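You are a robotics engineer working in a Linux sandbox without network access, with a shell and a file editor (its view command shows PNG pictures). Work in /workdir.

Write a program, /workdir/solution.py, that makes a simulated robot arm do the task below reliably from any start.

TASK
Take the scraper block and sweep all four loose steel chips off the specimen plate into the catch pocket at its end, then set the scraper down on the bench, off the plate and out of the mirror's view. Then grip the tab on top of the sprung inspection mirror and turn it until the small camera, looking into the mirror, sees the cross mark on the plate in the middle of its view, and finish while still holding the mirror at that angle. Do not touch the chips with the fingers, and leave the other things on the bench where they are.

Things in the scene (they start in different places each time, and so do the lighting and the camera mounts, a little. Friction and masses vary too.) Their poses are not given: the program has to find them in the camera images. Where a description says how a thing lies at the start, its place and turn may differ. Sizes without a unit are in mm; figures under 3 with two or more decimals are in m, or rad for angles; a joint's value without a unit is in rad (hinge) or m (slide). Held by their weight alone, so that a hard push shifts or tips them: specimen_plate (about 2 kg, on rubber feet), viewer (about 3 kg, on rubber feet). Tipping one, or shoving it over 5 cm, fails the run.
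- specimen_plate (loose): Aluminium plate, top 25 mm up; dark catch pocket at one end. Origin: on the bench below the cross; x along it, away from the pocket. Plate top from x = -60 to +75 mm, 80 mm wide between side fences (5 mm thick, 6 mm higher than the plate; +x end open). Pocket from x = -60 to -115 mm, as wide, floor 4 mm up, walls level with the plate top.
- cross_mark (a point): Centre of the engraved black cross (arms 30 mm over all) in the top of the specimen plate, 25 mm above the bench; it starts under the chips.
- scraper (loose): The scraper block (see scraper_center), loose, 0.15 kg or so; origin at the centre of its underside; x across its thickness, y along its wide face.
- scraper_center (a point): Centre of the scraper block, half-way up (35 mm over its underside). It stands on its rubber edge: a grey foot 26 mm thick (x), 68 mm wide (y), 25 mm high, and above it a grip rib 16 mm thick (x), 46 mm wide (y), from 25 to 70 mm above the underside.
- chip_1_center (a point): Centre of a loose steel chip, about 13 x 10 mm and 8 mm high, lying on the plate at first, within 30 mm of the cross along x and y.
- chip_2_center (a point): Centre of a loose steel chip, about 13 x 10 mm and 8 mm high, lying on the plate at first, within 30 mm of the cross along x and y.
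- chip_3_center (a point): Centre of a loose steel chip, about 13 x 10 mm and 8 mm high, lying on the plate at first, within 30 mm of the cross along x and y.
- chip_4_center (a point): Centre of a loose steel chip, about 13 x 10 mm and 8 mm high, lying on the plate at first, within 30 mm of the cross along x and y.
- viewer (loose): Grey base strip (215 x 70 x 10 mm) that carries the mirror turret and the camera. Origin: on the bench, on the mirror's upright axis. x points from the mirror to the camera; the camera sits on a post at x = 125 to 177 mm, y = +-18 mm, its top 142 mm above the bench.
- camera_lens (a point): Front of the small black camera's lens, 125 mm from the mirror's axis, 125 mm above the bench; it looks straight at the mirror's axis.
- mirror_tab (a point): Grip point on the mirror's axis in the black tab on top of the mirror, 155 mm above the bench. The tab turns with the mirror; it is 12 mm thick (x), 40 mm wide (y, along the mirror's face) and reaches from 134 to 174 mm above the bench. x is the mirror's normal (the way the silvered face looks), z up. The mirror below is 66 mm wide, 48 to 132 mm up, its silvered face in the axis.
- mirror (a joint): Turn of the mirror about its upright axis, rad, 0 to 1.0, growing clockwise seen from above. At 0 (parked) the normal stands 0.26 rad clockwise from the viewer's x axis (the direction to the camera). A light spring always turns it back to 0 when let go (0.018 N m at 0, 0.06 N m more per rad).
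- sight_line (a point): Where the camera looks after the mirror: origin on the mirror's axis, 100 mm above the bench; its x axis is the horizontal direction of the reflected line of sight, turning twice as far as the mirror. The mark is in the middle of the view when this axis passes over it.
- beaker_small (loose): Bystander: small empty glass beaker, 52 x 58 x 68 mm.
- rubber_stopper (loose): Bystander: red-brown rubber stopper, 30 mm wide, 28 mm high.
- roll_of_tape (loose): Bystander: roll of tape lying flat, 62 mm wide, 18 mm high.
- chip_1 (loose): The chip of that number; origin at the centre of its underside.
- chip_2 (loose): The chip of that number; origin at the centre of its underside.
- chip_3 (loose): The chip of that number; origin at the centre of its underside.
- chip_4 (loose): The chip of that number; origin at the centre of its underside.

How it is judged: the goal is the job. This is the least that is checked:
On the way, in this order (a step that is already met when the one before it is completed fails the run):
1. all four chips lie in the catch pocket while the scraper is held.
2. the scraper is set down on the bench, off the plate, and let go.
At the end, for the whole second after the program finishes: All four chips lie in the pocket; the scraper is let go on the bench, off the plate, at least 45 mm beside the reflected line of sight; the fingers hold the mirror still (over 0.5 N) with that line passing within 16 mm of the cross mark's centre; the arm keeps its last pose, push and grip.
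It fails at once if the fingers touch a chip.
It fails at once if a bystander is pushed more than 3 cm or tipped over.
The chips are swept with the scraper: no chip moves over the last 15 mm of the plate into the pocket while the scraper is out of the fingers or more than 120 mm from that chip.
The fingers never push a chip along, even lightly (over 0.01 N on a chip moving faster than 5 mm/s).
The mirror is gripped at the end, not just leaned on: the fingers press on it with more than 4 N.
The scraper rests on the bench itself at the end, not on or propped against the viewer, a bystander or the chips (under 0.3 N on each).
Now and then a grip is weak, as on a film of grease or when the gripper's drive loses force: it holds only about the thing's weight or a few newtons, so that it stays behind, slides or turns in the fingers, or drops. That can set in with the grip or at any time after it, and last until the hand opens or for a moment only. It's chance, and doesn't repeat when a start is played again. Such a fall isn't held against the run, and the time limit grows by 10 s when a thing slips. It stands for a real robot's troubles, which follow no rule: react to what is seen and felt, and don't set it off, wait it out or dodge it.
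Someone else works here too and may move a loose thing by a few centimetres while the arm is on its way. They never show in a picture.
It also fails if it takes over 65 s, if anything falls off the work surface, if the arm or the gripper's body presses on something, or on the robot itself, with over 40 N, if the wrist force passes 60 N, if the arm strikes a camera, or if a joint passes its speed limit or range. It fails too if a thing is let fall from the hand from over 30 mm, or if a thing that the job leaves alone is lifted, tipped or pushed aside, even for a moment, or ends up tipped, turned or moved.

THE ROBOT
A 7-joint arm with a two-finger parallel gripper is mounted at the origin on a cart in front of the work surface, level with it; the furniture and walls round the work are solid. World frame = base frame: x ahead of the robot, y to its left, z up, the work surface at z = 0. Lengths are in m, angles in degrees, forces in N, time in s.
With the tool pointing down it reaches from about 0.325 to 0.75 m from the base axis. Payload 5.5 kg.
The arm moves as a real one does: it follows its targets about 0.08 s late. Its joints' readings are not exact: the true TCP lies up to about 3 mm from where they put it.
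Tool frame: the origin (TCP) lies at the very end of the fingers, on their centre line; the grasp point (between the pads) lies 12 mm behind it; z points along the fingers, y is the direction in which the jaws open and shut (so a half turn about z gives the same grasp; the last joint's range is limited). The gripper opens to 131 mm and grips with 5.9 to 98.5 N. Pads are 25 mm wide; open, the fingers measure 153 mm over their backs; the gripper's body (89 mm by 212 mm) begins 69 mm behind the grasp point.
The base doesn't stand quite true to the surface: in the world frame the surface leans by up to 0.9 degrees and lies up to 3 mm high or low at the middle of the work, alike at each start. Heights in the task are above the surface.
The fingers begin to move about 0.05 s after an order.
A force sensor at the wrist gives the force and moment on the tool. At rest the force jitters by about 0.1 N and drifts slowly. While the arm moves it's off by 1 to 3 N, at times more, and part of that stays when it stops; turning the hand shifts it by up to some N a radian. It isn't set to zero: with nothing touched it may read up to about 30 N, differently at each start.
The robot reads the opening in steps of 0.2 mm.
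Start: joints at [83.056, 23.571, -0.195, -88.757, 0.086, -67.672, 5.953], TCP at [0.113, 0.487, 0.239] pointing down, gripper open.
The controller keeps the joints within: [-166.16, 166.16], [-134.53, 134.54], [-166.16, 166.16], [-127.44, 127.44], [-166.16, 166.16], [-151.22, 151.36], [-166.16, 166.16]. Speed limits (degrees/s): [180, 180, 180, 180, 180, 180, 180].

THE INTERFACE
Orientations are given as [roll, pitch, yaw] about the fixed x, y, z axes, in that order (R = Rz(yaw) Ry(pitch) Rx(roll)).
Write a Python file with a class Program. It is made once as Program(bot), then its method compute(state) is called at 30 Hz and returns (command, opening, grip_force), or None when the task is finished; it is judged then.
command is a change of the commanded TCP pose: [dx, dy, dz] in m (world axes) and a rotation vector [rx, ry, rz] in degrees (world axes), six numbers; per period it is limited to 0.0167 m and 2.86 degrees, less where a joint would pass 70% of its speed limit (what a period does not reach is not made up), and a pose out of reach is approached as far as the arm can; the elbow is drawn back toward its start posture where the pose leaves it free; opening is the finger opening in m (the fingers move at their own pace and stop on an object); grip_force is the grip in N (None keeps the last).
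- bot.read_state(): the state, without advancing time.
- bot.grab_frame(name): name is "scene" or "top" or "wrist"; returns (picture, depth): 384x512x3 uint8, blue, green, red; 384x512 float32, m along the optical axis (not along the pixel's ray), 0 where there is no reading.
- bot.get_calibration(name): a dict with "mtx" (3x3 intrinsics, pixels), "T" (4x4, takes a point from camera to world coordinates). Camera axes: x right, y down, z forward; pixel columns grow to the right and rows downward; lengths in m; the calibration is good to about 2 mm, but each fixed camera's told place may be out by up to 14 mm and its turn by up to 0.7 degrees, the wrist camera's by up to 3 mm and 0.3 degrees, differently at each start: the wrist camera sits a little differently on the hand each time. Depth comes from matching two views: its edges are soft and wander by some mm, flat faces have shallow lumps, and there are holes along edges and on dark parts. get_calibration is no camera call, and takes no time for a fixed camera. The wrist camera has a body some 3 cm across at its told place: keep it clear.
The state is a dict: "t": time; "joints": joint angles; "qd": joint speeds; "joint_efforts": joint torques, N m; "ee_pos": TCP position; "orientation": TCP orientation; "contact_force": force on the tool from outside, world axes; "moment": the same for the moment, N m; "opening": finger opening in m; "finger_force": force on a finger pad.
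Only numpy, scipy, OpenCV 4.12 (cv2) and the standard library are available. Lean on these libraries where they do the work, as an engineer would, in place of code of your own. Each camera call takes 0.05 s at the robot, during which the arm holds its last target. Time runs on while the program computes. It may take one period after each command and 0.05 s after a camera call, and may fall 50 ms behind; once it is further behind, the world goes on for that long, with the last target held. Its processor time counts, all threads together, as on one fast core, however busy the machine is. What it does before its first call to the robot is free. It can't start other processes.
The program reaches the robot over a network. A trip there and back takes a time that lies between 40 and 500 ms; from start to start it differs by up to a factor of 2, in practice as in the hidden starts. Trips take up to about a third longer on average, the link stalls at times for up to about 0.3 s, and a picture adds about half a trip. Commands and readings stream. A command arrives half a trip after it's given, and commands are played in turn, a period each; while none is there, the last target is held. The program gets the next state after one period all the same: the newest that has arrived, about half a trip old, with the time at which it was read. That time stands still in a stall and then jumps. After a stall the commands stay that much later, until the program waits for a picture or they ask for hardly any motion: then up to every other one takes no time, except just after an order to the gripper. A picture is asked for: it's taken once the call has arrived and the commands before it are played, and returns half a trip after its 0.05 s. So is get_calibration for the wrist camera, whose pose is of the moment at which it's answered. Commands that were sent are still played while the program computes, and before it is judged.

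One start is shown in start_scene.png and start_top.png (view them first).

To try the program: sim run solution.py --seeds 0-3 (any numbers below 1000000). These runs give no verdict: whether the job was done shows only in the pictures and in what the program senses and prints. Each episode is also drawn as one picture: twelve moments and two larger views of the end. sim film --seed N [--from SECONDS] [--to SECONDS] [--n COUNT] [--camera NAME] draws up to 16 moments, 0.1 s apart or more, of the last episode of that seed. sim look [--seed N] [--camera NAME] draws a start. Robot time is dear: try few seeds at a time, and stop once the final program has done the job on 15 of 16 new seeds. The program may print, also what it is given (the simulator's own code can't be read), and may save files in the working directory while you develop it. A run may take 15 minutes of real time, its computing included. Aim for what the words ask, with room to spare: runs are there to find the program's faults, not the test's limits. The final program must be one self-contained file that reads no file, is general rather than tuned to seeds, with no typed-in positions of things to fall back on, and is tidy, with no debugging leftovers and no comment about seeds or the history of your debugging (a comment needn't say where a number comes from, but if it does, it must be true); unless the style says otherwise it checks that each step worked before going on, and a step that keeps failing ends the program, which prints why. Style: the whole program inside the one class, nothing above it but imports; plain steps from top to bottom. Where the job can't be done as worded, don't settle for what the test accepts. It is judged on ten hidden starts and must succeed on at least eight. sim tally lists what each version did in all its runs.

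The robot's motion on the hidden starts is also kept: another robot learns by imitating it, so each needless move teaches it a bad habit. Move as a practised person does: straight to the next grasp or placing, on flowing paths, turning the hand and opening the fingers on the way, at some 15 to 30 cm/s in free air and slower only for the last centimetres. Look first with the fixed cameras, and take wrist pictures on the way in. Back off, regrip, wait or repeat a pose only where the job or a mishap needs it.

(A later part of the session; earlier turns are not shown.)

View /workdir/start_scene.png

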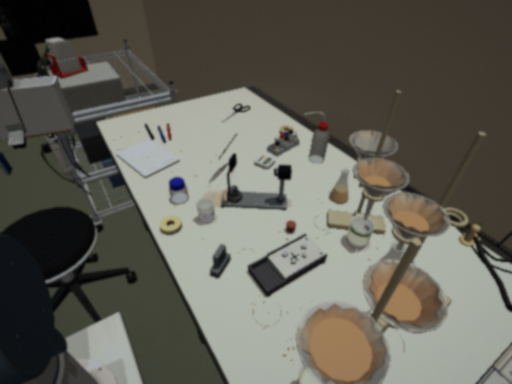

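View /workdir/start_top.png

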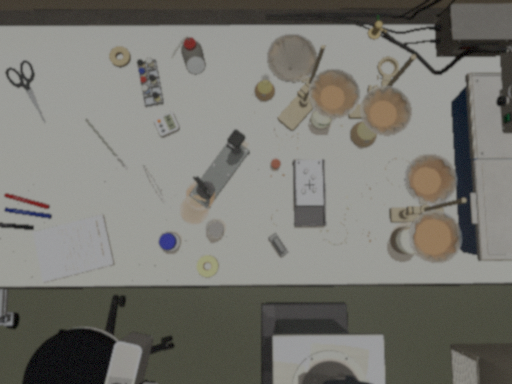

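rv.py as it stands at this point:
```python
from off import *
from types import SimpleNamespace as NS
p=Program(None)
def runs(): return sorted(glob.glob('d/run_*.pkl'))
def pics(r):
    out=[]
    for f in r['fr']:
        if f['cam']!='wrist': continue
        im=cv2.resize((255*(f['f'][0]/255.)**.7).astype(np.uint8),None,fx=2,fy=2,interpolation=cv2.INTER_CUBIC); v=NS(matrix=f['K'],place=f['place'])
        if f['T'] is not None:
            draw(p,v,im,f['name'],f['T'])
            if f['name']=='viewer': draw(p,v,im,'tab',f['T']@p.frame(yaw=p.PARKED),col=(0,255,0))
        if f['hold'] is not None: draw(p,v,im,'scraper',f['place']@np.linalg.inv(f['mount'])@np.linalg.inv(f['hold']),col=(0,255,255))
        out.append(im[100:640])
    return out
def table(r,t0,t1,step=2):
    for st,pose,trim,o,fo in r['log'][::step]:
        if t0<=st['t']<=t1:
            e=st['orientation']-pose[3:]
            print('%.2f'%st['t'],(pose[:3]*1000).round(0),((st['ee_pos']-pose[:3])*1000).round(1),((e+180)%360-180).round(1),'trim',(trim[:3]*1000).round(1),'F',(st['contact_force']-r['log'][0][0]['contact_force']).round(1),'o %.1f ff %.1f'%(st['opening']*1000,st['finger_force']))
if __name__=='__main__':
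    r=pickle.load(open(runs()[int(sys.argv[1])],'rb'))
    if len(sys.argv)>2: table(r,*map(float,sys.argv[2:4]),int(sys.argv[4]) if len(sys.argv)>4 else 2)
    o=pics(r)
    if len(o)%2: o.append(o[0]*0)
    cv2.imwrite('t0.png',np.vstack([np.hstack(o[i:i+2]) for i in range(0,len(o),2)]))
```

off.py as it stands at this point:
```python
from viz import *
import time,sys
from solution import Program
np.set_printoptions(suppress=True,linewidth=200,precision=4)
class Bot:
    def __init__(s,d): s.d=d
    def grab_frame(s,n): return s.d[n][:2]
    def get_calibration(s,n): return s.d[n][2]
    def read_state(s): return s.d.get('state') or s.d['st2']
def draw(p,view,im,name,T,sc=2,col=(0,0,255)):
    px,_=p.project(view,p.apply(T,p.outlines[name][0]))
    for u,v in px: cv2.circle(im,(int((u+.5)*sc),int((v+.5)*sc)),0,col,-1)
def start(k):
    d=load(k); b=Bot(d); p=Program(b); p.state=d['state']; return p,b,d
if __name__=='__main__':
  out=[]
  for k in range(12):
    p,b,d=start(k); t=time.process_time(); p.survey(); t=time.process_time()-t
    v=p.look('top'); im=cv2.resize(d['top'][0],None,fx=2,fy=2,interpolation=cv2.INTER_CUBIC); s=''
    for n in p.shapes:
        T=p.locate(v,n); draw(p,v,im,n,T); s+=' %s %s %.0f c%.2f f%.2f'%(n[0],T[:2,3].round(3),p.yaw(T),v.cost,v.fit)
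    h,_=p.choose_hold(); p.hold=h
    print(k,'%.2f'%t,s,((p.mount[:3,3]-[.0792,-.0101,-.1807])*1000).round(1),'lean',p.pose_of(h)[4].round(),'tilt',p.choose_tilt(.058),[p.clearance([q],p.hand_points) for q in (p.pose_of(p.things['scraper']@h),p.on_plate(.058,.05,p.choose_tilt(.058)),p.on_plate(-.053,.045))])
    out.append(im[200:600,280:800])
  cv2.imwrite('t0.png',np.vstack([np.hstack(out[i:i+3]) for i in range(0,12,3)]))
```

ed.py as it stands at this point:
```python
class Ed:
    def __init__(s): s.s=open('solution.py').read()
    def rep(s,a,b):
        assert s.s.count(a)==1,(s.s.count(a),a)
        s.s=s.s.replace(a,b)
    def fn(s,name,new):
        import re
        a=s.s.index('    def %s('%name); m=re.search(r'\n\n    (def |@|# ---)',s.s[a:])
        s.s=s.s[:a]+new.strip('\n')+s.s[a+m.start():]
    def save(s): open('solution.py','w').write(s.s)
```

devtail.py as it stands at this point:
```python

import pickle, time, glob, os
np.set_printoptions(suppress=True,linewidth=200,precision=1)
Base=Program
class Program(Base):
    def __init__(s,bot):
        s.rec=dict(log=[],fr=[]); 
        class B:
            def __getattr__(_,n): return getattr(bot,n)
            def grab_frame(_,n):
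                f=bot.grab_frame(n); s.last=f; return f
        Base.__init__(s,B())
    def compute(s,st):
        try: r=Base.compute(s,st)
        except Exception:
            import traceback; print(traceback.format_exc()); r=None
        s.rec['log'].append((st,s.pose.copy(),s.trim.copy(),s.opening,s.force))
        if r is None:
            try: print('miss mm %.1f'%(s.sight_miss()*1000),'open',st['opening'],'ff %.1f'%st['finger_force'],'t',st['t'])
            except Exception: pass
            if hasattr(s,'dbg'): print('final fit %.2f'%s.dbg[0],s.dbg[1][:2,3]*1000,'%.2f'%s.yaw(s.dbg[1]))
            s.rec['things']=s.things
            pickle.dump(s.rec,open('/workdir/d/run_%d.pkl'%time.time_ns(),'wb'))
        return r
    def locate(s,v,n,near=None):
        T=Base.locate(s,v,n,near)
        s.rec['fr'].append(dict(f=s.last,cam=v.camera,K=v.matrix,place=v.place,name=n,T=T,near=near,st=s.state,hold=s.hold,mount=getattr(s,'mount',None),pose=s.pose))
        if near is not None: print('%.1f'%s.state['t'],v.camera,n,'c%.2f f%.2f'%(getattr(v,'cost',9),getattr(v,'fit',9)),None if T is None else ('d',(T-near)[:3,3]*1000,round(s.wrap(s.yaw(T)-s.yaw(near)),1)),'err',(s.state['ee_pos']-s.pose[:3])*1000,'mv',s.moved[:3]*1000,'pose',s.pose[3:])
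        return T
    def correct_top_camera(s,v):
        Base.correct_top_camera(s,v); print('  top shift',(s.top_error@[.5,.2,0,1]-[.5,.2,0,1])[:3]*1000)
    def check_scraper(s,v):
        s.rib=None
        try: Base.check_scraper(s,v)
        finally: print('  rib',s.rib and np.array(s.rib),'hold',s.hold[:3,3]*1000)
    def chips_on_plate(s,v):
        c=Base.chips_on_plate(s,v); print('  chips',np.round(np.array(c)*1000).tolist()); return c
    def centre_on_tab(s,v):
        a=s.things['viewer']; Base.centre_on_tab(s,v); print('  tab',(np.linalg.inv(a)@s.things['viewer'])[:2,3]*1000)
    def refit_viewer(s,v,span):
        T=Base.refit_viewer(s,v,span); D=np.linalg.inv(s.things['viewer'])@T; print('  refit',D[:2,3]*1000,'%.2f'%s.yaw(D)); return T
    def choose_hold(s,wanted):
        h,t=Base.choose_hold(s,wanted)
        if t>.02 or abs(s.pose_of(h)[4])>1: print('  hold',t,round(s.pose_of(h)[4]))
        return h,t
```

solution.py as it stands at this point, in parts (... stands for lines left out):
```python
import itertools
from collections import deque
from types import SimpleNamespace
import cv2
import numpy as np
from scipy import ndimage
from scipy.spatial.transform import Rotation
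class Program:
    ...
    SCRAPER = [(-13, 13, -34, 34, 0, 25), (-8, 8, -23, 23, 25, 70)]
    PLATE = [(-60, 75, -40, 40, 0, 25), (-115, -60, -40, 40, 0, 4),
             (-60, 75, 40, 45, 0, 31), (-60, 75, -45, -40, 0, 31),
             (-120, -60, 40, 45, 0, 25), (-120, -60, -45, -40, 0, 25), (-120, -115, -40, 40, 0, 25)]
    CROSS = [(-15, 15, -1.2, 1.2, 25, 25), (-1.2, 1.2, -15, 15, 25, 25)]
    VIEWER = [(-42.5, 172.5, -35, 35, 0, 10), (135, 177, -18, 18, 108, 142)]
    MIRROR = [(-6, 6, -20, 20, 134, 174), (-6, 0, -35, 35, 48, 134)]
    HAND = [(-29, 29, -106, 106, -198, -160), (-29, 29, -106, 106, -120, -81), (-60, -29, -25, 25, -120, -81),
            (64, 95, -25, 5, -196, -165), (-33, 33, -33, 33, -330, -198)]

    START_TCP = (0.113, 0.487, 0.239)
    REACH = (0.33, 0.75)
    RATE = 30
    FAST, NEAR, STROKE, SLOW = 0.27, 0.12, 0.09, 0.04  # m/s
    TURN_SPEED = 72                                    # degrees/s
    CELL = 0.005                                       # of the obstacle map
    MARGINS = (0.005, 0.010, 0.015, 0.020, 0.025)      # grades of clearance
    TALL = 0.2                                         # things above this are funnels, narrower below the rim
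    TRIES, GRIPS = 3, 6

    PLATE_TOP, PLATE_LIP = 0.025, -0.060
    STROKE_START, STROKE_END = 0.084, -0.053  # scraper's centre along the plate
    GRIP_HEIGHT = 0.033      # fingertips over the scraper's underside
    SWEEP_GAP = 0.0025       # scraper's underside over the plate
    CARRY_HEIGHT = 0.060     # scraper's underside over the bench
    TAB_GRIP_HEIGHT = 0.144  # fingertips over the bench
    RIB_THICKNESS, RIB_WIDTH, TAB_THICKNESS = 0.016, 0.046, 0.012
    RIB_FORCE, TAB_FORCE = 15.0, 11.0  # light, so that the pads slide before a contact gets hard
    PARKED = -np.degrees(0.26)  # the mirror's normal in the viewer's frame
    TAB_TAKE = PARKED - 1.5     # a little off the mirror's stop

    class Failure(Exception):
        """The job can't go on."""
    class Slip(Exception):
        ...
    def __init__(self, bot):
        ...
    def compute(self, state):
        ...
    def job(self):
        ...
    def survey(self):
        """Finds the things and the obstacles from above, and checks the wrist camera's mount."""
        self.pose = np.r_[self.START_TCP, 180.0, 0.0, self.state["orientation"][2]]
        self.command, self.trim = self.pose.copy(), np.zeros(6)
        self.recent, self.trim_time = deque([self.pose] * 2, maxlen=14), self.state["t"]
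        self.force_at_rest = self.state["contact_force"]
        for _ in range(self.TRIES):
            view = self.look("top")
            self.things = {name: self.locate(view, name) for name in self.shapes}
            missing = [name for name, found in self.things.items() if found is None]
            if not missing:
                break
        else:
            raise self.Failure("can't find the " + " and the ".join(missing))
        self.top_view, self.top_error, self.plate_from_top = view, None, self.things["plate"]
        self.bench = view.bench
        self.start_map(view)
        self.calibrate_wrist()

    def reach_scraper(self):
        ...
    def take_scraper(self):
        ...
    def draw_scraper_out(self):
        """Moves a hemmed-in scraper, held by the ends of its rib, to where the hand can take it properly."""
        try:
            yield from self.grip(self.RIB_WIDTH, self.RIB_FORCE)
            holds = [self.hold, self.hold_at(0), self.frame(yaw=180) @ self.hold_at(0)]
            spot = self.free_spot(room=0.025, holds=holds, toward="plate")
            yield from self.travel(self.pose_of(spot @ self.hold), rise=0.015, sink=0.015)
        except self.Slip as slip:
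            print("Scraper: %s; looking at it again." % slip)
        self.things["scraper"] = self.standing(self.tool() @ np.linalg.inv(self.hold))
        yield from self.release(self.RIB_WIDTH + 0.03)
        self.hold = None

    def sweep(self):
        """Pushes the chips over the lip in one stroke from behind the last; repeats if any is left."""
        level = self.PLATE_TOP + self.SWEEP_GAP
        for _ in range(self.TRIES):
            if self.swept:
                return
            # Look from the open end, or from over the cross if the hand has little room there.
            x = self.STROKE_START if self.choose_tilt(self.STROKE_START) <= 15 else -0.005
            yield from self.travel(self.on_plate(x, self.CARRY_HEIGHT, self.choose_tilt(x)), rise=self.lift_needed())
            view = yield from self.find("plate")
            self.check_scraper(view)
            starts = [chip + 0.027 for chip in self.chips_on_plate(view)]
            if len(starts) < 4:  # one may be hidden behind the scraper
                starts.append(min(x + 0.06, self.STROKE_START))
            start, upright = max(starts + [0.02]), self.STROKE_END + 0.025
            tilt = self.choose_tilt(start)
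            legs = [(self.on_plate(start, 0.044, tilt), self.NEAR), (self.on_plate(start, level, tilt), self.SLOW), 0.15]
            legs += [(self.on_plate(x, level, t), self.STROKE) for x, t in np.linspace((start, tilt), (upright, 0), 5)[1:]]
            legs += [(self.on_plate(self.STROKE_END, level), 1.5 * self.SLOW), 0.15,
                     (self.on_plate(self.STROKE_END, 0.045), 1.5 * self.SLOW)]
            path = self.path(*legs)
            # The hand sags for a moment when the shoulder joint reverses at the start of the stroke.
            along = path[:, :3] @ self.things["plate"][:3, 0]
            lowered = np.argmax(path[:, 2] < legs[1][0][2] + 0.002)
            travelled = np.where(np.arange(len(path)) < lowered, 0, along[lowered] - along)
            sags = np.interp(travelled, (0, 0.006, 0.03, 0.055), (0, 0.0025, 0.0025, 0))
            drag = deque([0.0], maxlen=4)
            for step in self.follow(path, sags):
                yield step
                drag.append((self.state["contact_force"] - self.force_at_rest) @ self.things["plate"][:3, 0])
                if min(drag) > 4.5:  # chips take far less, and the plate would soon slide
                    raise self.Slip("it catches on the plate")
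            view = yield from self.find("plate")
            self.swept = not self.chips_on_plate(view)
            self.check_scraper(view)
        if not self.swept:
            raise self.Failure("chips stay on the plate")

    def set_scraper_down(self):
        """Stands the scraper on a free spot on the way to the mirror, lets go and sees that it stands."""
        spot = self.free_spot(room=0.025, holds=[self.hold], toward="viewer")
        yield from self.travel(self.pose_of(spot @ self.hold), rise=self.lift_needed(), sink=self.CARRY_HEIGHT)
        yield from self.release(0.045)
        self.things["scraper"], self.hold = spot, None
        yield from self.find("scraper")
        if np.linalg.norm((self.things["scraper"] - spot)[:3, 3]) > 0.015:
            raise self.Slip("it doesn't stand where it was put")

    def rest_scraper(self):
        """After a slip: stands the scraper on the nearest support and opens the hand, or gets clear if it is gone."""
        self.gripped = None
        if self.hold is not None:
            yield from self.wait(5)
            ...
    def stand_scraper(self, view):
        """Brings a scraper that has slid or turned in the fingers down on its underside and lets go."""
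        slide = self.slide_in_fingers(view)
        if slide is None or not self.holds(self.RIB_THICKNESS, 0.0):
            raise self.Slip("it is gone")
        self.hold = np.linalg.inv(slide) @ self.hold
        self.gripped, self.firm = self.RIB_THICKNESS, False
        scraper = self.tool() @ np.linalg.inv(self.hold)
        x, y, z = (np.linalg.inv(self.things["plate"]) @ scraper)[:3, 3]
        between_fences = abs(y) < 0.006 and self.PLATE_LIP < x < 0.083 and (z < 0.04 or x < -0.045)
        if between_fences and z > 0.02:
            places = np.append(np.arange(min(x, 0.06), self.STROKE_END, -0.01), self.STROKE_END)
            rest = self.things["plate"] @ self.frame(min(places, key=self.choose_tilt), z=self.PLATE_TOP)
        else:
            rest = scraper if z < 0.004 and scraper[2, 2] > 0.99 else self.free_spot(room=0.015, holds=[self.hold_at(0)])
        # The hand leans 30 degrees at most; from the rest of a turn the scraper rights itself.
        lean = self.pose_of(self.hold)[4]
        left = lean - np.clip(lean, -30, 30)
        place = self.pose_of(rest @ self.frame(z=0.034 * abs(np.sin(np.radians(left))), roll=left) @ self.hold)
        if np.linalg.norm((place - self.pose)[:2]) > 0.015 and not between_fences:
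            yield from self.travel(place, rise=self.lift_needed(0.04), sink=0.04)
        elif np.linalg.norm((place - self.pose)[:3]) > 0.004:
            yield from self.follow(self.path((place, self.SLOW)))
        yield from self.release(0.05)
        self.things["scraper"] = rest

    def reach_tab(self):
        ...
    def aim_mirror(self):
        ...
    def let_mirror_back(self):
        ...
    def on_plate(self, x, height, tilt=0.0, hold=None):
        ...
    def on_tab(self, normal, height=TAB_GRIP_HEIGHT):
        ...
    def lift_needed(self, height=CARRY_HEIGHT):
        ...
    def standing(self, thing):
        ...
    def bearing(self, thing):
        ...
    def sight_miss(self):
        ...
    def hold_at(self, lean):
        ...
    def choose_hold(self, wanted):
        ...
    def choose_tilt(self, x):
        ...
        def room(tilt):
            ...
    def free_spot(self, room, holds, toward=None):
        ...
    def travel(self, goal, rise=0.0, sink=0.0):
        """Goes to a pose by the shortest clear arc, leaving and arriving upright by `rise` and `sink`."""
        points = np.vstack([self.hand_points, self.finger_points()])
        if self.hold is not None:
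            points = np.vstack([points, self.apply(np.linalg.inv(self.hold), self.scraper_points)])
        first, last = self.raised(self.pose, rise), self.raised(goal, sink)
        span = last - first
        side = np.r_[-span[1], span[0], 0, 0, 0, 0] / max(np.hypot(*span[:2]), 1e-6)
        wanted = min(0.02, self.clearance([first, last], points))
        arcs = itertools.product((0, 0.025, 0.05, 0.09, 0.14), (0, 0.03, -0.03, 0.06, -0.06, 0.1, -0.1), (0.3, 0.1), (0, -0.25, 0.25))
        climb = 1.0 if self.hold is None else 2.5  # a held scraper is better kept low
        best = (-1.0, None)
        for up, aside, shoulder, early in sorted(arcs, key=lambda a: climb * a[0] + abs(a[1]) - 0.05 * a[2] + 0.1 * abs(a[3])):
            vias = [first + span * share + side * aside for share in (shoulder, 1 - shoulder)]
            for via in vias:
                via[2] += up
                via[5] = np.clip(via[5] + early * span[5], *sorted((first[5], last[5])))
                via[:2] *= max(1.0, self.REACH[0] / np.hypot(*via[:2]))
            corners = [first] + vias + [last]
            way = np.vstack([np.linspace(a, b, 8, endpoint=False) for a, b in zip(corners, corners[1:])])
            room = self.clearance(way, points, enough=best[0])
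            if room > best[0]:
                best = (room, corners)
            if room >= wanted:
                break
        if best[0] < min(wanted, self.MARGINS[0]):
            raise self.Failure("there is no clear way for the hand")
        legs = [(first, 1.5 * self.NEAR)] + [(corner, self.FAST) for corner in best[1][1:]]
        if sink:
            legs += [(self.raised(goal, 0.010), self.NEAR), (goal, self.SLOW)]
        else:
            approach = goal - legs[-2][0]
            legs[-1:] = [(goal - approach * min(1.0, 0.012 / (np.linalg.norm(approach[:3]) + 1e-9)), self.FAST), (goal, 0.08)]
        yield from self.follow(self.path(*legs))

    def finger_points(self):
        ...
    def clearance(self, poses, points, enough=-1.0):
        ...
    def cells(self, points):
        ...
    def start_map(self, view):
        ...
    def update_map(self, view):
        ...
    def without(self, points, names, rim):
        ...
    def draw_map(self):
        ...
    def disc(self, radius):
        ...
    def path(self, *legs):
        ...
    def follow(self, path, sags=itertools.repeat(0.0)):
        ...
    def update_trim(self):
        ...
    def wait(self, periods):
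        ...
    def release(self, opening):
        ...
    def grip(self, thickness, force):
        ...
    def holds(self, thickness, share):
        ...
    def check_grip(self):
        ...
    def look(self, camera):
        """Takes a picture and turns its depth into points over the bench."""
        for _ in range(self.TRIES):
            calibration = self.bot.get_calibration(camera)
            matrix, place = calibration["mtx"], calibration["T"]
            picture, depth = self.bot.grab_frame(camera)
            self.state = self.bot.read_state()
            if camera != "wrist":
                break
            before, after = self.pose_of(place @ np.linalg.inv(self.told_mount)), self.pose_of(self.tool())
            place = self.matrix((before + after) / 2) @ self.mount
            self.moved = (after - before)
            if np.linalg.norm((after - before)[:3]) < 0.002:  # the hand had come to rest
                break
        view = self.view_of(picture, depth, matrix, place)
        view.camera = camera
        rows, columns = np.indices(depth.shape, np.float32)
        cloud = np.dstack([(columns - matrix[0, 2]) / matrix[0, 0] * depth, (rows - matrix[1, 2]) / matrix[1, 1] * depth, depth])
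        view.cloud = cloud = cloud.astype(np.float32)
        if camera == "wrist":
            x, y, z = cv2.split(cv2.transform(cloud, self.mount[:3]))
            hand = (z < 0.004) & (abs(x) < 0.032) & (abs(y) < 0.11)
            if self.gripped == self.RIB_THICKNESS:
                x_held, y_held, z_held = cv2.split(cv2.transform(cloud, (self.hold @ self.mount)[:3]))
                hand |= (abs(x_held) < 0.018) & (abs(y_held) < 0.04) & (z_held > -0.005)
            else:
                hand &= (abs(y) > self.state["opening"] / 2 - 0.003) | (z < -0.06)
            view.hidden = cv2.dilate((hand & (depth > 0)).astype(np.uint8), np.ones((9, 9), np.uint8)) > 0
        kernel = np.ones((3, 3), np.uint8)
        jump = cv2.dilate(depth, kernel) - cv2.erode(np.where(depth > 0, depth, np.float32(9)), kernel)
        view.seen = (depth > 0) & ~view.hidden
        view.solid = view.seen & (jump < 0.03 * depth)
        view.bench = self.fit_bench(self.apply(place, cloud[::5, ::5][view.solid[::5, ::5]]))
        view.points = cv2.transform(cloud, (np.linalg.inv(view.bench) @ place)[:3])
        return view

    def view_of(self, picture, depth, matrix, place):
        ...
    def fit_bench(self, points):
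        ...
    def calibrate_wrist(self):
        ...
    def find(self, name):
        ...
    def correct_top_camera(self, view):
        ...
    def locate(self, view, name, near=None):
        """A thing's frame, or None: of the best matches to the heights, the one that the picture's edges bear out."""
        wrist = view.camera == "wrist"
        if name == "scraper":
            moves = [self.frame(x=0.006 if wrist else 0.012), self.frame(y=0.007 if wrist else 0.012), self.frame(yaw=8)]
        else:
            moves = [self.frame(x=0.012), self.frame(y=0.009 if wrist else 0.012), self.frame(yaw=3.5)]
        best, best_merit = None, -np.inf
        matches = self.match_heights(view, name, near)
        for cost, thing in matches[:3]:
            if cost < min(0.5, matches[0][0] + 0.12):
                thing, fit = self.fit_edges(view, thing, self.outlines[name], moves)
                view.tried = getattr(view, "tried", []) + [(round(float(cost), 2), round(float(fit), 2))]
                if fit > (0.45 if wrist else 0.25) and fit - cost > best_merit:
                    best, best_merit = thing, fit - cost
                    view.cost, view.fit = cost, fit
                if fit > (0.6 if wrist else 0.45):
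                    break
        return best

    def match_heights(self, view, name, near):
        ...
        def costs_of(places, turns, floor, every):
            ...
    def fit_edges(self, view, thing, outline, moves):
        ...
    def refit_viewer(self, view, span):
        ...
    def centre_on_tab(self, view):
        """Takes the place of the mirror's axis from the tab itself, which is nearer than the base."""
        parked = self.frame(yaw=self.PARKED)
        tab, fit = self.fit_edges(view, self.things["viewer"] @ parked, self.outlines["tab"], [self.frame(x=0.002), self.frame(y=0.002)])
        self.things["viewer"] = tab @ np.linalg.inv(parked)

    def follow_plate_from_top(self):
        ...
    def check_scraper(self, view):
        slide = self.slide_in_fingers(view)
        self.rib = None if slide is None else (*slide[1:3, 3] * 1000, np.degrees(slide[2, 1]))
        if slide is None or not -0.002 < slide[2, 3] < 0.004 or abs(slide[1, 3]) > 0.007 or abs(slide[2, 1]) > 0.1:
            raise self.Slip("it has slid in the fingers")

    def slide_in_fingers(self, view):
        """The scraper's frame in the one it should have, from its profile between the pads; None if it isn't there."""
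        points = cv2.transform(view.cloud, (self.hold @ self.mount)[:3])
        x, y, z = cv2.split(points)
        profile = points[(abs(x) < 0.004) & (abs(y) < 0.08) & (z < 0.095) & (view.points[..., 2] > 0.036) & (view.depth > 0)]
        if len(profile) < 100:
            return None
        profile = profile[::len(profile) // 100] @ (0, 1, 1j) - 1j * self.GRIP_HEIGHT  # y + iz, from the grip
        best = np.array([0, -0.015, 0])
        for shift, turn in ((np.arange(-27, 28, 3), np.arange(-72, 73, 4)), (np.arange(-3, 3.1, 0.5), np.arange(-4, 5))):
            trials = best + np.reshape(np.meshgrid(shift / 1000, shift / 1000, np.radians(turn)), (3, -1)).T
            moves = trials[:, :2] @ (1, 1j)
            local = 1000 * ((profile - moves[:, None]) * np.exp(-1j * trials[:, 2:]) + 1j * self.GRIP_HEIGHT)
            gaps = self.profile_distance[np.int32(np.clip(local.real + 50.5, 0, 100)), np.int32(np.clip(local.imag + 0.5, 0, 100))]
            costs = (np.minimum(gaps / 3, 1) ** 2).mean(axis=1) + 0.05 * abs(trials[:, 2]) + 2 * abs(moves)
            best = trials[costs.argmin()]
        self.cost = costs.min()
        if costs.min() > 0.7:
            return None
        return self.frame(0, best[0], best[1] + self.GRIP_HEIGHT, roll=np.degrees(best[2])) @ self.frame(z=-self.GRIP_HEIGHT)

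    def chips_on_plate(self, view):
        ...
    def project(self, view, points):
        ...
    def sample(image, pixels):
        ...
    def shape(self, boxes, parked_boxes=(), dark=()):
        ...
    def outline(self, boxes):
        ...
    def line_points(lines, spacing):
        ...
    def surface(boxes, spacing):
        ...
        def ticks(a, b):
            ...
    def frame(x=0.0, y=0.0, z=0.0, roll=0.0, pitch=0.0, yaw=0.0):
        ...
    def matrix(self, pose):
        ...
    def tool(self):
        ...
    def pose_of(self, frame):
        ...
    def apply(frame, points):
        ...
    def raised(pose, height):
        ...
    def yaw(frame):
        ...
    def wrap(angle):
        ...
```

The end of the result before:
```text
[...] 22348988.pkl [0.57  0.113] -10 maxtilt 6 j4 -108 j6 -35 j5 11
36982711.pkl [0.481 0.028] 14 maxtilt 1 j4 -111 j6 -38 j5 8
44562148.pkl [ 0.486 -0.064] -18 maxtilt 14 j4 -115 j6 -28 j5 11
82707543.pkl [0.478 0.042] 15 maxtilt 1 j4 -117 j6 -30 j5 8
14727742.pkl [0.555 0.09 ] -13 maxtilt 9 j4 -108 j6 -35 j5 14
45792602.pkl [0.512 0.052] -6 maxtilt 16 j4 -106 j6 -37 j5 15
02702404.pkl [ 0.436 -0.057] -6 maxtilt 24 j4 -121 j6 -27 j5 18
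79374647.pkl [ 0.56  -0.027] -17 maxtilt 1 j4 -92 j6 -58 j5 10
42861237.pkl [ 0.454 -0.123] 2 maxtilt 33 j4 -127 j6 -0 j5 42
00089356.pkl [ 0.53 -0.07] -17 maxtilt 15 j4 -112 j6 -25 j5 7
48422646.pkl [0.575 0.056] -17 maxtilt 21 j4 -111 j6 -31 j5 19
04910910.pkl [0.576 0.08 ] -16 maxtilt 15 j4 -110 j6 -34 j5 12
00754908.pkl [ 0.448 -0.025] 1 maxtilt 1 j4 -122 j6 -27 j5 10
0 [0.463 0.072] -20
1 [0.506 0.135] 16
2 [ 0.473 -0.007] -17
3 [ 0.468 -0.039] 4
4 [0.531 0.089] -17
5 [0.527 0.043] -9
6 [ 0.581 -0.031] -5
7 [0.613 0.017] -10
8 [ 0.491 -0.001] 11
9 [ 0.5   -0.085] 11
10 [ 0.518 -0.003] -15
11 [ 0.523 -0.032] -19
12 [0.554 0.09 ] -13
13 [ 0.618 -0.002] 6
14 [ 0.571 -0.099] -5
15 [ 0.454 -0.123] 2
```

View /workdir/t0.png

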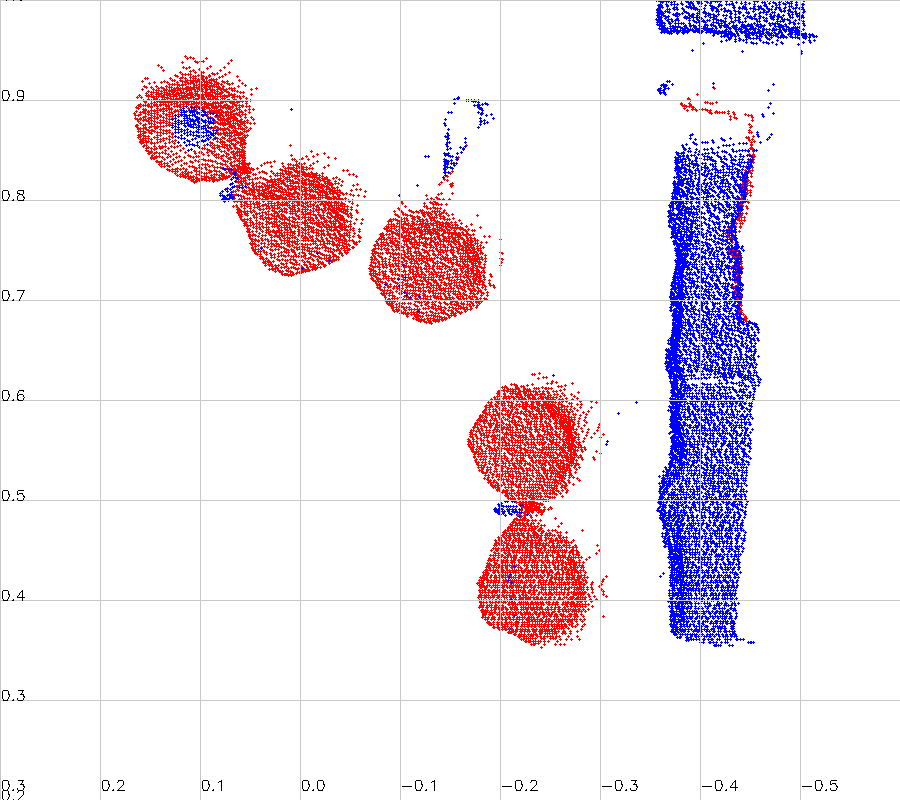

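```bash
cd /workdir && cat > fun3.py <<'E'
from rv import *
top,s=pickle.load(open('fun.pkl','rb'))
im=np.full((700,1500,3),255,np.uint8)
def put(P,c,col,ox):
    r=np.linalg.norm(P[:,:2]-c,axis=1)
    for a,z in zip(r[r<.12],P[r<.12,2]): cv2.circle(im,(int(ox+a*2000),int(690-z*2000)),1,col,-1)
for i,c in enumerate([(.783,.0),(.735,-.13),(.56,-.23),(.418,-.235),(.877,.105)]):
    put(top,c,(0,0,255),i*300); put(s,c,(255,0,0),i*300)
    for g in range(0,13,2): cv2.line(im,(i*300+g*20,0),(i*300+g*20,700),(200,200,200))
for g in range(0,35,5): cv2.line(im,(0,690-g*20),(1500,690-g*20),(200,200,200)); cv2.putText(im,str(g*10),(250,690-g*20),0,.5,0)
q,b,d=start(13)
sc=cv2.resize(d['scene'][0][100:384,280:512],None,fx=4,fy=4,interpolation=cv2.INTER_CUBIC)[:700]
cv2.imwrite('t0.png',np.hstack([im,sc]))
E
python fun3.py; sim film --seed 22 --from 5.5 --to 8 --n 6 | tail -2
```

View /workdir/t0.png

```text
picture: /workdir/pics/part_4_22.png
```

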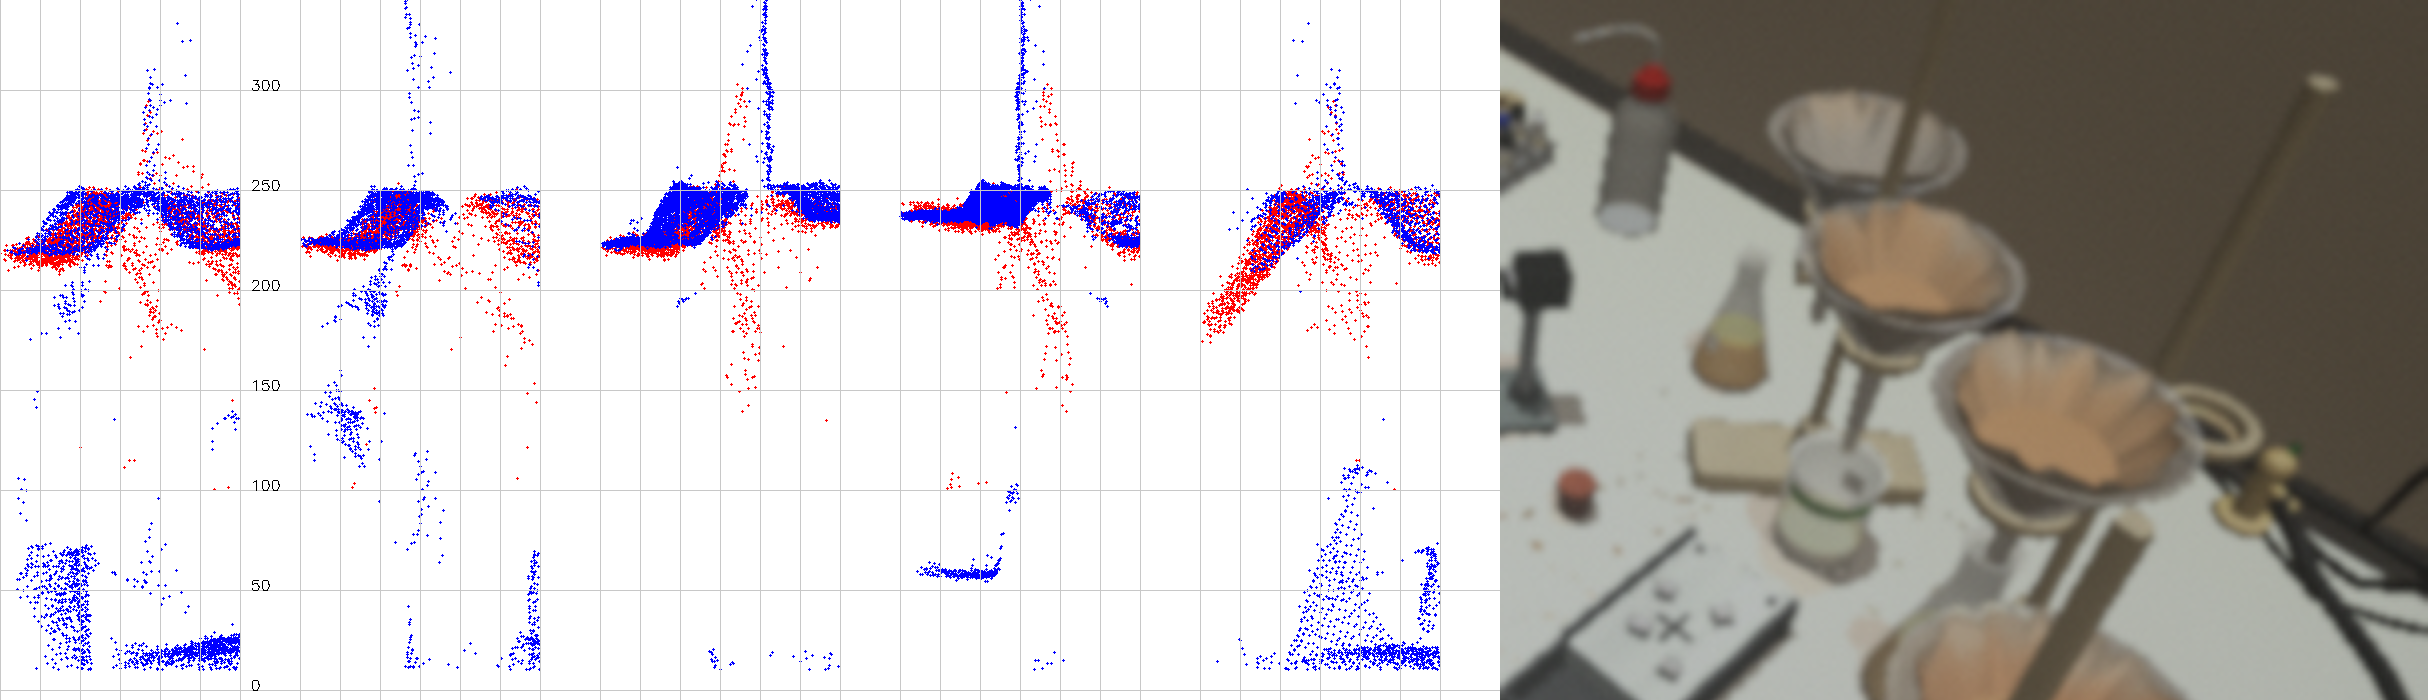

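```bash
cd /workdir && cat > mc.py <<'E'
from off import *
q,b,d=start(13); q.survey()
q.obstacles=q.obstacles[(q.obstacles[:,2]>.1)|(q.obstacles[:,0]>.72)|(q.obstacles[:,1]<-.19)]
q.things['viewer']=q.frame(.5,.6)
rng=np.random.default_rng(1)
res=[]
def room(hold,x,t,hs=(.027,.044)): return q.clearance([q.on_plate(x,h,t,hold) for h in hs],q.hand_points)
for i in range(300):
    q.things['plate']=q.bench@q.frame(rng.uniform(.43,.625),rng.uniform(-.125,.135),yaw=rng.uniform(-20,20)); q.draw_map()
    row=[*q.things['plate'][:2,3],q.yaw(q.things['plate'])]
    for x0 in (.084,.06):
        for name,holds,tilts in (('n0',[q.hold_at(0)],range(0,34,3)),('nl21',[q.frame(yaw=f)@q.hold_at(l) for f in (0,180) for l in (0,10,-10,20,-20,30,-30)],range(0,22,3)),('nl33',[q.frame(yaw=f)@q.hold_at(l) for f in (0,180) for l in (0,10,-10,20,-20,30,-30)],range(0,34,3)),
              ('w',[q.frame(z=.035,pitch=l)@q.frame(roll=180,yaw=f) for f in (0,180) for l in (0,-10,-20)],[0])):
            best=0
            for h in holds:
                r=min(max(room(h,x,t) for t in (tilts if x>-.05 else [0])) for x in (x0,0.02,-.02,-.053))
                best=max(best,r)
                if best>=.015: break
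            row.append(best)
    res.append(row)
res=np.array(res); np.save('mc.npy',res)
print('n0 nl21 nl33 wide | same for 60')
for m in (.005,.01,.015): print(m,(res[:,3:]>=m).mean(0).round(2))
print(res[(res[:,5]<.01)].round(3))
E
time python mc.py
```

```text
n0 nl21 nl33 wide | same for 60
0.005 [0.95 0.93 0.98 0.75 0.97 0.97 1.   0.78]
0.01 [0.92 0.91 0.96 0.72 0.96 0.96 0.99 0.75]
0.015 [0.89 0.88 0.96 0.69 0.93 0.94 0.98 0.73]
[[  0.615  -0.044  -3.067   0.005   0.      0.005   0.      0.015   0.      0.015   0.015]
 [  0.618  -0.086  -0.712   0.      0.      0.      0.      0.      0.      0.01    0.   ]
 [  0.624  -0.062  -9.726   0.      0.      0.      0.      0.      0.      0.005   0.005]
 [  0.606  -0.121  -7.86    0.      0.      0.      0.      0.      0.      0.      0.   ]
 [  0.625  -0.057  13.962   0.005   0.      0.005   0.      0.01    0.005   0.025   0.   ]
 [  0.602  -0.043 -19.142   0.005   0.      0.005   0.01    0.025   0.      0.025   0.015]
 [  0.591  -0.109 -16.281   0.      0.      0.      0.      0.015   0.      0.015   0.   ]
 [  0.577  -0.108 -13.352   0.005   0.      0.005   0.      0.02    0.      0.02    0.   ]
 [  0.623  -0.019  -8.008   0.005   0.      0.005   0.      0.025   0.      0.025   0.02 ]
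 [  0.623  -0.114  13.061   0.      0.      0.      0.      0.      0.01    0.01    0.   ]
 [  0.615  -0.066 -13.494   0.      0.      0.      0.      0.01    0.      0.01    0.   ]]

real	0m34.241s
user	0m35.381s
sys	0m0.060s
```

```bash
cd /workdir && cat > kin.py <<'E'
from rv import *
from scipy.optimize import least_squares
D=[]
for fn in runs()[-14:]:
    r=pickle.load(open(fn,'rb'))
    for l in r['log'][::10]:
        st=l[0]; T=p.frame(*st['ee_pos'],*st['orientation']); D.append([*T[:3,3],*T[:3,2],st['joints'][3]])
D=np.array(D)
def res(v):
    L,h,a,b=v; w=D[:,:3]-L*D[:,3:6]-(0,0,h)
    return np.linalg.norm(w,axis=1)-np.sqrt(a*a+b*b+2*a*b*np.cos(np.radians(D[:,6])))
s=least_squares(res,[.35,.3,.42,.38]); print(s.x,abs(s.fun).max())
L,h,a,b=s.x
for j in (-120,-123,-127.4): print(j,np.sqrt(a*a+b*b+2*a*b*np.cos(np.radians(j))))
w=D[:,:3]-L*D[:,3:6]; m=D[:,6]<-118; print(np.c_[np.hypot(w[m,0],w[m,1]),w[m,2],D[m,6]].round(3))
E
python kin.py
```

```text
[0.3534 0.2923 0.4008 0.4008] 0.04891851967152505
-120 0.40081346307890786
-123 0.3825033102770585
-127.4 0.3551777967717356
[[   0.373    0.441 -118.327]
 [   0.372    0.403 -120.001]
 [   0.371    0.386 -120.683]
 [   0.371    0.384 -120.701]
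 [   0.37     0.39  -120.539]
 [   0.429    0.428 -118.982]
 [   0.353    0.422 -127.061]
 [   0.314    0.414 -127.119]
 [   0.289    0.411 -127.137]
 [   0.372    0.433 -120.228]
 [   0.372    0.398 -121.486]
 [   0.371    0.388 -121.766]
 [   0.371    0.387 -121.635]
 [   0.371    0.408 -120.463]]
```

```bash
cd /workdir && cat >> kin.py <<'E'
D=[]
for fn in runs():
    r=pickle.load(open(fn,'rb'))
    if 'log' not in r: continue
    for l in r['log'][::4]:
        st=l[0]; T=p.frame(*st['ee_pos'],*st['orientation']); D.append([*T[:3,3],*T[:3,2],st['joints'][3],st['joints'][2]])
D=np.array(D); D=D[(D[:,6]<-100)&(D[:,6]>-126.5)]
def res(v):
    L,h,a,b=v; w=D[:,:3]-L*D[:,3:6]-(0,0,h)
    return np.linalg.norm(w,axis=1)-(a+b*(D[:,6]+120))
s=least_squares(res,[.35,.3,.42,.005],loss='soft_l1',f_scale=.003); print(s.x,np.percentile(abs(s.fun),[50,95,100]))
print(D[np.argsort(-abs(s.fun))[:8]].round(2))
E
python kin.py | tail -10
```

```text
 [   0.371    0.408 -120.463]]
[0.3681 0.3131 0.3941 0.0059] [0.0068 0.0261 0.0485]
[[   0.42    0.28    0.08    0.01   -0.     -1.   -106.09   16.28]
 [   0.42    0.28    0.09    0.03   -0.01   -1.   -106.9    14.99]
 [   0.45    0.01    0.1     0.12   -0.33   -0.94 -118.98   -3.19]
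 [   0.45    0.      0.1     0.18   -0.33   -0.93 -124.21   -8.73]
 [   0.42    0.29    0.07   -0.      0.     -1.   -106.03   15.98]
 [   0.42    0.29    0.09    0.07   -0.03   -1.   -107.4    11.7 ]
 [   0.42    0.29    0.05   -0.      0.     -1.   -106.04   14.59]
 [   0.45    0.03    0.1     0.05   -0.32   -0.95 -113.21    0.03]]
```

```bash
cd /workdir && cat > e30.py <<'E'
from ed import Ed
e=Ed()
e.fn('sweep','''
    def sweep(self):
        """Pushes the chips over the lip in one stroke from behind the last; repeats if any is left."""
        for _ in range(self.TRIES):
            if self.swept:
                return
            hover, tilt = self.choose_hover()
            yield from self.travel(self.on_plate(hover, self.CARRY_HEIGHT, tilt), rise=self.lift_needed())
            view = yield from self.find("plate")
            self.check_scraper(view)
            starts = [chip + 0.027 for chip in self.chips_on_plate(view)]
            if len(starts) < 4:  # one may be hidden behind the scraper
                starts.append(min(hover + 0.06, self.STROKE_START))
            yield from self.stroke(hover, max(starts + [0.02]))
            view = yield from self.find("plate")
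            self.swept = not self.chips_on_plate(view)
            self.check_scraper(view)
        if not self.swept:
            raise self.Failure("chips stay on the plate")

    def stroke(self, hover, start):
        """Lowers the scraper at a place along the plate, draws it to the lip and lifts it."""
        places = np.append(np.linspace(start, self.STROKE_END + 0.025, 5), self.STROKE_END)
        tilts, rooms = np.transpose([self.choose_tilt(x) for x in places])
        if not rooms.all():
            raise self.Failure("the hand has no room to get the scraper behind the chips")
        tilts[:5] = np.maximum(tilts[:5], np.linspace(tilts[0], 0, 5))
        knots, level = list(zip(places, tilts)), self.PLATE_TOP + self.SWEEP_GAP
        way_in = [(x, tilt) for x, tilt in knots[::-1] if x > hover + 0.01 or x == start]
        legs = [(self.on_plate(x, self.SKIM_HEIGHT, tilt), self.NEAR) for x, tilt in way_in]
        landing = self.on_plate(start, level, tilts[0])
        legs += [(landing, self.SLOW), 0.15]
        legs += [(self.on_plate(x, level, tilt), self.STROKE) for x, tilt in knots[1:-1]]
        legs += [(self.on_plate(self.STROKE_END, level, tilts[-1]), 1.5 * self.SLOW), 0.15,
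                 (self.on_plate(self.STROKE_END, self.SKIM_HEIGHT, tilts[-1]), 1.5 * self.SLOW)]
        path, axis = self.path(*legs), self.things["plate"][:3, 0]

        # The hand sags for a moment when the shoulder joint reverses at the start of the stroke.
        landed = np.argmax(np.linalg.norm((path - landing)[:, :3], axis=1) < 0.002)
        travelled = np.where(np.arange(len(path)) < landed, 0, (path[landed, :3] - path[:, :3]) @ axis)
        sags = np.interp(travelled, (0, 0.006, 0.03, 0.055), (0, 0.0025, 0.0025, 0))
        drag = deque([0.0], maxlen=4)
        for step in self.follow(path, sags):
            yield step
            drag.append((self.state["contact_force"] - self.force_at_rest) @ axis)
            if min(drag) > 4.5:  # chips take far less, and the plate would soon slide
                raise self.Slip("it catches on the plate")
''')
e.fn('choose_hold','''
    def rate_leans(self):
        """For each lean of the hand: the room that the stroke's lower part leaves, and the trouble of the whole."""
        self.leans = {}
        for lean in self.LEANS:
            places = (self.STROKE_START, 0.06, 0.02, -0.02, self.STROKE_END)
            tilts, rooms = np.transpose([self.choose_tilt(x, hold=self.hold_at(lean), step=6) for x in places])
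            cramp = (1 - rooms / self.ROOM) @ (100, 300, 300, 300, 300)
            self.leans[lean] = rooms[2:].min(), cramp + 5 * abs(lean) + 2 * tilts.max()

    def choose_hold(self, wanted):
        """The grasp and its thickness: across the rib, leaning if need be, or by the rib's ends if nothing else is clear."""
        holds = [(self.hold_at(lean), self.RIB_THICKNESS, *rating) for lean, rating in self.leans.items()]
        holds.append((self.frame(z=self.GRIP_HEIGHT, roll=180), self.RIB_WIDTH, max(self.leans.values())[0], 1e4))
        options = []
        for flip, (hold, thickness, stroke_room, trouble) in itertools.product((0, 180), holds):
            scraper = self.things["scraper"] @ self.frame(yaw=flip)
            grasp = self.pose_of(scraper @ hold)
            if abs(grasp[5] - np.degrees(np.arctan2(grasp[1], grasp[0]))) < 145:  # the last joint's range
                room = min(self.clearance([grasp], self.hand_points), wanted)
                turning = abs(grasp[5] - self.pose[5]) + abs(grasp[5] - self.on_plate(0, 0, hold=hold)[5])
                options.append(((min(room, stroke_room), room, -trouble - turning), scraper, hold, thickness))
        _, self.things["scraper"], hold, thickness = max(options, key=lambda option: option[0])
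        return hold, thickness

    def choose_hover(self):
        """Place and tilt to look at the chips from: the plate's open end, or nearer the pocket if room is short."""
        tilt, room = self.choose_tilt(self.STROKE_START, self.CARRY_HEIGHT)
        if room == self.ROOM and tilt <= 15:
            return self.STROKE_START, tilt
        options = [(x, *self.choose_tilt(x, self.CARRY_HEIGHT)) for x in (-0.005, -0.03, self.STROKE_END)]
        x, tilt, room = max(options, key=lambda option: option[2])
        if not room:
            raise self.Failure("the hand has no room over the plate")
        return x, tilt
''')
e.fn('choose_tilt','''
    def choose_tilt(self, x, height=SKIM_HEIGHT, hold=None, step=3):
        """The least tilt of the scraper that gives the hand enough room at a place along the plate, and that room."""
        best = (0, 0.0)
        for tilt in range(0, 37, step):
            poses = [self.on_plate(x, z, tilt, hold) for z in (self.PLATE_TOP, height)]
            wrist = self.apply(self.matrix(poses[0]), np.array([0, 0, -self.WRIST]))
            if tilt and wrist[:2] @ poses[0][:2] < self.WRIST_REACH * np.hypot(*poses[0][:2]):
                break
            room = min(self.clearance(poses, self.hand_points), self.ROOM)
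            if room > best[1]:
                best = (tilt, room)
            if room == self.ROOM:
                break
        return best
''')
e.rep('''        self.start_map(view)
        self.calibrate_wrist()
''','''        self.start_map(view)
        self.rate_leans()
        self.calibrate_wrist()
''')
e.rep('''            holds = [self.hold, self.hold_at(0), self.frame(yaw=180) @ self.hold_at(0)]
''','''            proper = self.hold_at(min(self.leans, key=lambda lean: self.leans[lean][1]))
            holds = [self.hold, proper, self.frame(yaw=180) @ proper]
''')
e.rep('''            rest = self.things["plate"] @ self.frame(min(places, key=self.choose_tilt), z=self.PLATE_TOP)
''','''            rooms = [self.clearance([self.on_plate(place, self.PLATE_TOP)], self.hand_points) for place in places]
            rest = self.things["plate"] @ self.frame(places[np.minimum(rooms, self.ROOM).argmax()], z=self.PLATE_TOP)
''')
e.rep('''    REACH = (0.33, 0.75)
''','''    REACH = (0.33, 0.75)
    WRIST, WRIST_REACH = 0.36, 0.39  # the wrist's distance behind the TCP, and its least from the base's axis
''')
e.rep('''    TALL = 0.2  ''','''    ROOM = 0.015                                       # clearance that is enough for the stroke
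    TALL = 0.2  ''')
e.rep('''    CARRY_HEIGHT = 0.060 ''','''    SKIM_HEIGHT = 0.045      # scraper's underside over the bench, just clear of the chips
    CARRY_HEIGHT = 0.060 ''')
e.rep('''    RIB_THICKNESS, RIB_WIDTH, TAB''','''    LEANS = (0, 8, -8, 16, -16, 24, -24, 30)  # of the hand along the rib
    RIB_THICKNESS, RIB_WIDTH, TAB''')
e.rep('''        wanted = min(0.02, self.clearance([first, last], points))
''','''        ends = [(end, self.clearance([end], points)) for end in (first, last)]
        wanted = np.clip(min(room for _, room in ends), self.MARGINS[0], 0.02)
''')
e.rep('''            room = self.clearance(way, points, enough=best[0])
''','''            for end, room in ends:
                if not room:  # the stretch next to a tight end can't be helped
                    way = way[np.linalg.norm((way - end)[:, :3], axis=1) > 0.03]
            room = self.clearance(way, points, enough=best[0]) if len(way) else wanted
''')
e.rep("if best[0] < min(wanted, self.MARGINS[0]):","if best[0] < self.MARGINS[0]:")
e.rep('''            self.moved = (after - before)
            if np.linalg.norm((after - before)[:3]) < 0.002:  # the hand had come to rest
                break
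''','''            if np.linalg.norm((after - before)[:3]) < 0.002:  # the hand had come to rest
                if np.linalg.norm((after - self.command)[:3]) > 0.012:  # a joint's limit has held it back
                    self.pose, self.command, self.trim = after, after, np.zeros(6)
                break
''')
e.rep('''                view.tried = getattr(view, "tried", []) + [(round(float(cost), 2), round(float(fit), 2))]
''','')
e.rep('''                    view.cost, view.fit = cost, fit
''','')
e.rep('''        self.rib = None if slide is None else (*slide[1:3, 3] * 1000, np.degrees(slide[2, 1]))
''','')
e.rep('''        self.cost = costs.min()
''','')
e.rep("tab, fit = self.fit_edges(view, self.things","tab, _ = self.fit_edges(view, self.things")
e.save()
s=open('devtail.py').read()
s=s.replace("'c%.2f f%.2f'%(getattr(v,'cost',9),getattr(v,'fit',9)),","'f%.2f'%s.lastfit,").replace("'mv',s.moved[:3]*1000,","")
s=s.replace('''        s.rib=None
        try: Base.check_scraper(s,v)
        finally: print('  rib',s.rib and np.array(s.rib),'hold',s.hold[:3,3]*1000)
''','''        Base.check_scraper(s,v)
    def slide_in_fingers(s,v):
        r=Base.slide_in_fingers(s,v); print('  rib',None if r is None else np.array((*r[1:3,3]*1000,np.degrees(r[2,1])))); return r
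    def fit_edges(s,*a):
        r=Base.fit_edges(s,*a); s.lastfit=r[1]; return r
    def stroke(s,h,st):
        print('  stroke',h,round(st,3),[s.choose_tilt(x) for x in (st,0,-.053)]); return Base.stroke(s,h,st)
''')
open('devtail.py','w').write(s)
E
python e30.py && cat > chk.py <<'E'
from off import *
for k in range(16):
    q,b,d=start(k); t=time.process_time(); q.survey(); t=time.process_time()-t
    t1=time.process_time(); h,th=q.choose_hold(.015); t1=time.process_time()-t1; q.hold=h
    print(k,'%.2f %.2f'%(t,t1),th,'lean',q.pose_of(h)[4].round(),'yaw',q.pose_of(q.things['scraper']@h)[5].round(),'hover',q.choose_hover() if th<.02 else '',[q.choose_tilt(x) for x in (.084,.06,.02,-.02,-.053)])
    if k>12: print({l:(a,round(b)) for l,(a,b) in q.leans.items()})
E
python chk.py | sed 's/np.float64//g'
```

```text
0 1.27 0.02 0.016 lean 0.0 yaw 110.0 hover (0.084, 0) [(0, 0.015), (0, 0.015), (0, 0.015), (0, 0.015), (0, 0.015)]
1 1.28 0.03 0.016 lean 0.0 yaw 35.0 hover (0.084, 0) [(0, 0.015), (0, 0.015), (0, 0.015), (0, 0.015), (0, 0.015)]
2 1.21 0.01 0.016 lean 0.0 yaw 52.0 hover (0.084, 0) [(0, 0.015), (0, 0.015), (0, 0.015), (0, 0.015), (0, 0.015)]
3 1.30 0.03 0.016 lean 0.0 yaw 137.0 hover (0.084, 0) [(0, 0.015), (0, 0.015), (0, 0.015), (0, 0.015), (0, 0.015)]
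4 1.31 0.02 0.016 lean 0.0 yaw 57.0 hover (0.084, 3) [(3, 0.015), (0, 0.015), (0, 0.015), (0, 0.015), (0, 0.015)]
5 1.29 0.01 0.016 lean 0.0 yaw 144.0 hover (0.084, 3) [(3, 0.015), (0, 0.015), (0, 0.015), (0, 0.015), (0, 0.015)]
6 1.35 0.01 0.016 lean 0.0 yaw 45.0 hover (-0.005, 0) [(24, 0.015), (18, 0.015), (3, 0.015), (0, 0.015), (0, 0.015)]
7 1.34 0.01 0.016 lean 0.0 yaw 103.0 hover (-0.005, 0) [(30, 0.015), (24, 0.015), (9, 0.015), (0, 0.015), (0, 0.015)]
8 1.22 0.02 0.016 lean 24.0 yaw 154.0 hover (0.084, 0) [(0, 0.015), (0, 0.015), (0, 0.015), (0, 0.015), (0, 0.015)]
9 1.21 0.01 0.016 lean 0.0 yaw 165.0 hover (0.084, 0) [(0, 0.015), (0, 0.015), (0, 0.015), (0, 0.015), (0, 0.015)]
10 1.23 0.01 0.016 lean 0.0 yaw 4.0 hover (0.084, 6) [(6, 0.015), (0, 0.015), (0, 0.015), (0, 0.015), (0, 0.015)]
11 1.22 0.01 0.016 lean 0.0 yaw 95.0 hover (-0.005, 0) [(18, 0.015), (9, 0.015), (0, 0.015), (0, 0.015), (0, 0.015)]
12 1.36 0.01 0.046 lean 0.0 yaw -15.0 hover  [(6, 0.015), (0, 0.015), (0, 0.015), (0, 0.015), (0, 0.015)]
13 1.28 0.01 0.016 lean 0.0 yaw 170.0 hover (-0.005, 6) [(30, 0.005), (27, 0.015), (15, 0.015), (0, 0.015), (0, 0.015)]
{0: ((0.015), 127), 8: ((0.015), 179), -8: ((0.015), 200), 16: ((0.015), 219), -16: ((0.015), 219), 24: ((0.015), 225), -24: ((0.015), 292), 30: ((0.015), 255)}
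14 1.00 0.02 0.016 lean 0.0 yaw 146.0 hover (-0.005, 21) [(36, 0.005), (30, 0.015), (15, 0.015), (0, 0.015), (0, 0.015)]
{0: ((0.015), 139), 8: ((0.015), 145), -8: ((0.015), 279), 16: ((0.015), 185), -16: ((0.0), 1380), 24: ((0.015), 192), -24: ((0.0), 1420), 30: ((0.015), 222)}
15 0.93 0.02 0.016 lean 16.0 yaw -109.0 hover (0.084, 0) [(0, 0.015), (0, 0.015), (0, 0.015), (0, 0.015), (0, 0.015)]
{0: ((0.0), 800), 8: ((0.01), 240), -8: ((0.005), 1043), 16: ((0.015), 80), -16: ((0.0), 1380), 24: ((0.015), 120), -24: ((0.0), 1420), 30: ((0.015), 150)}
```

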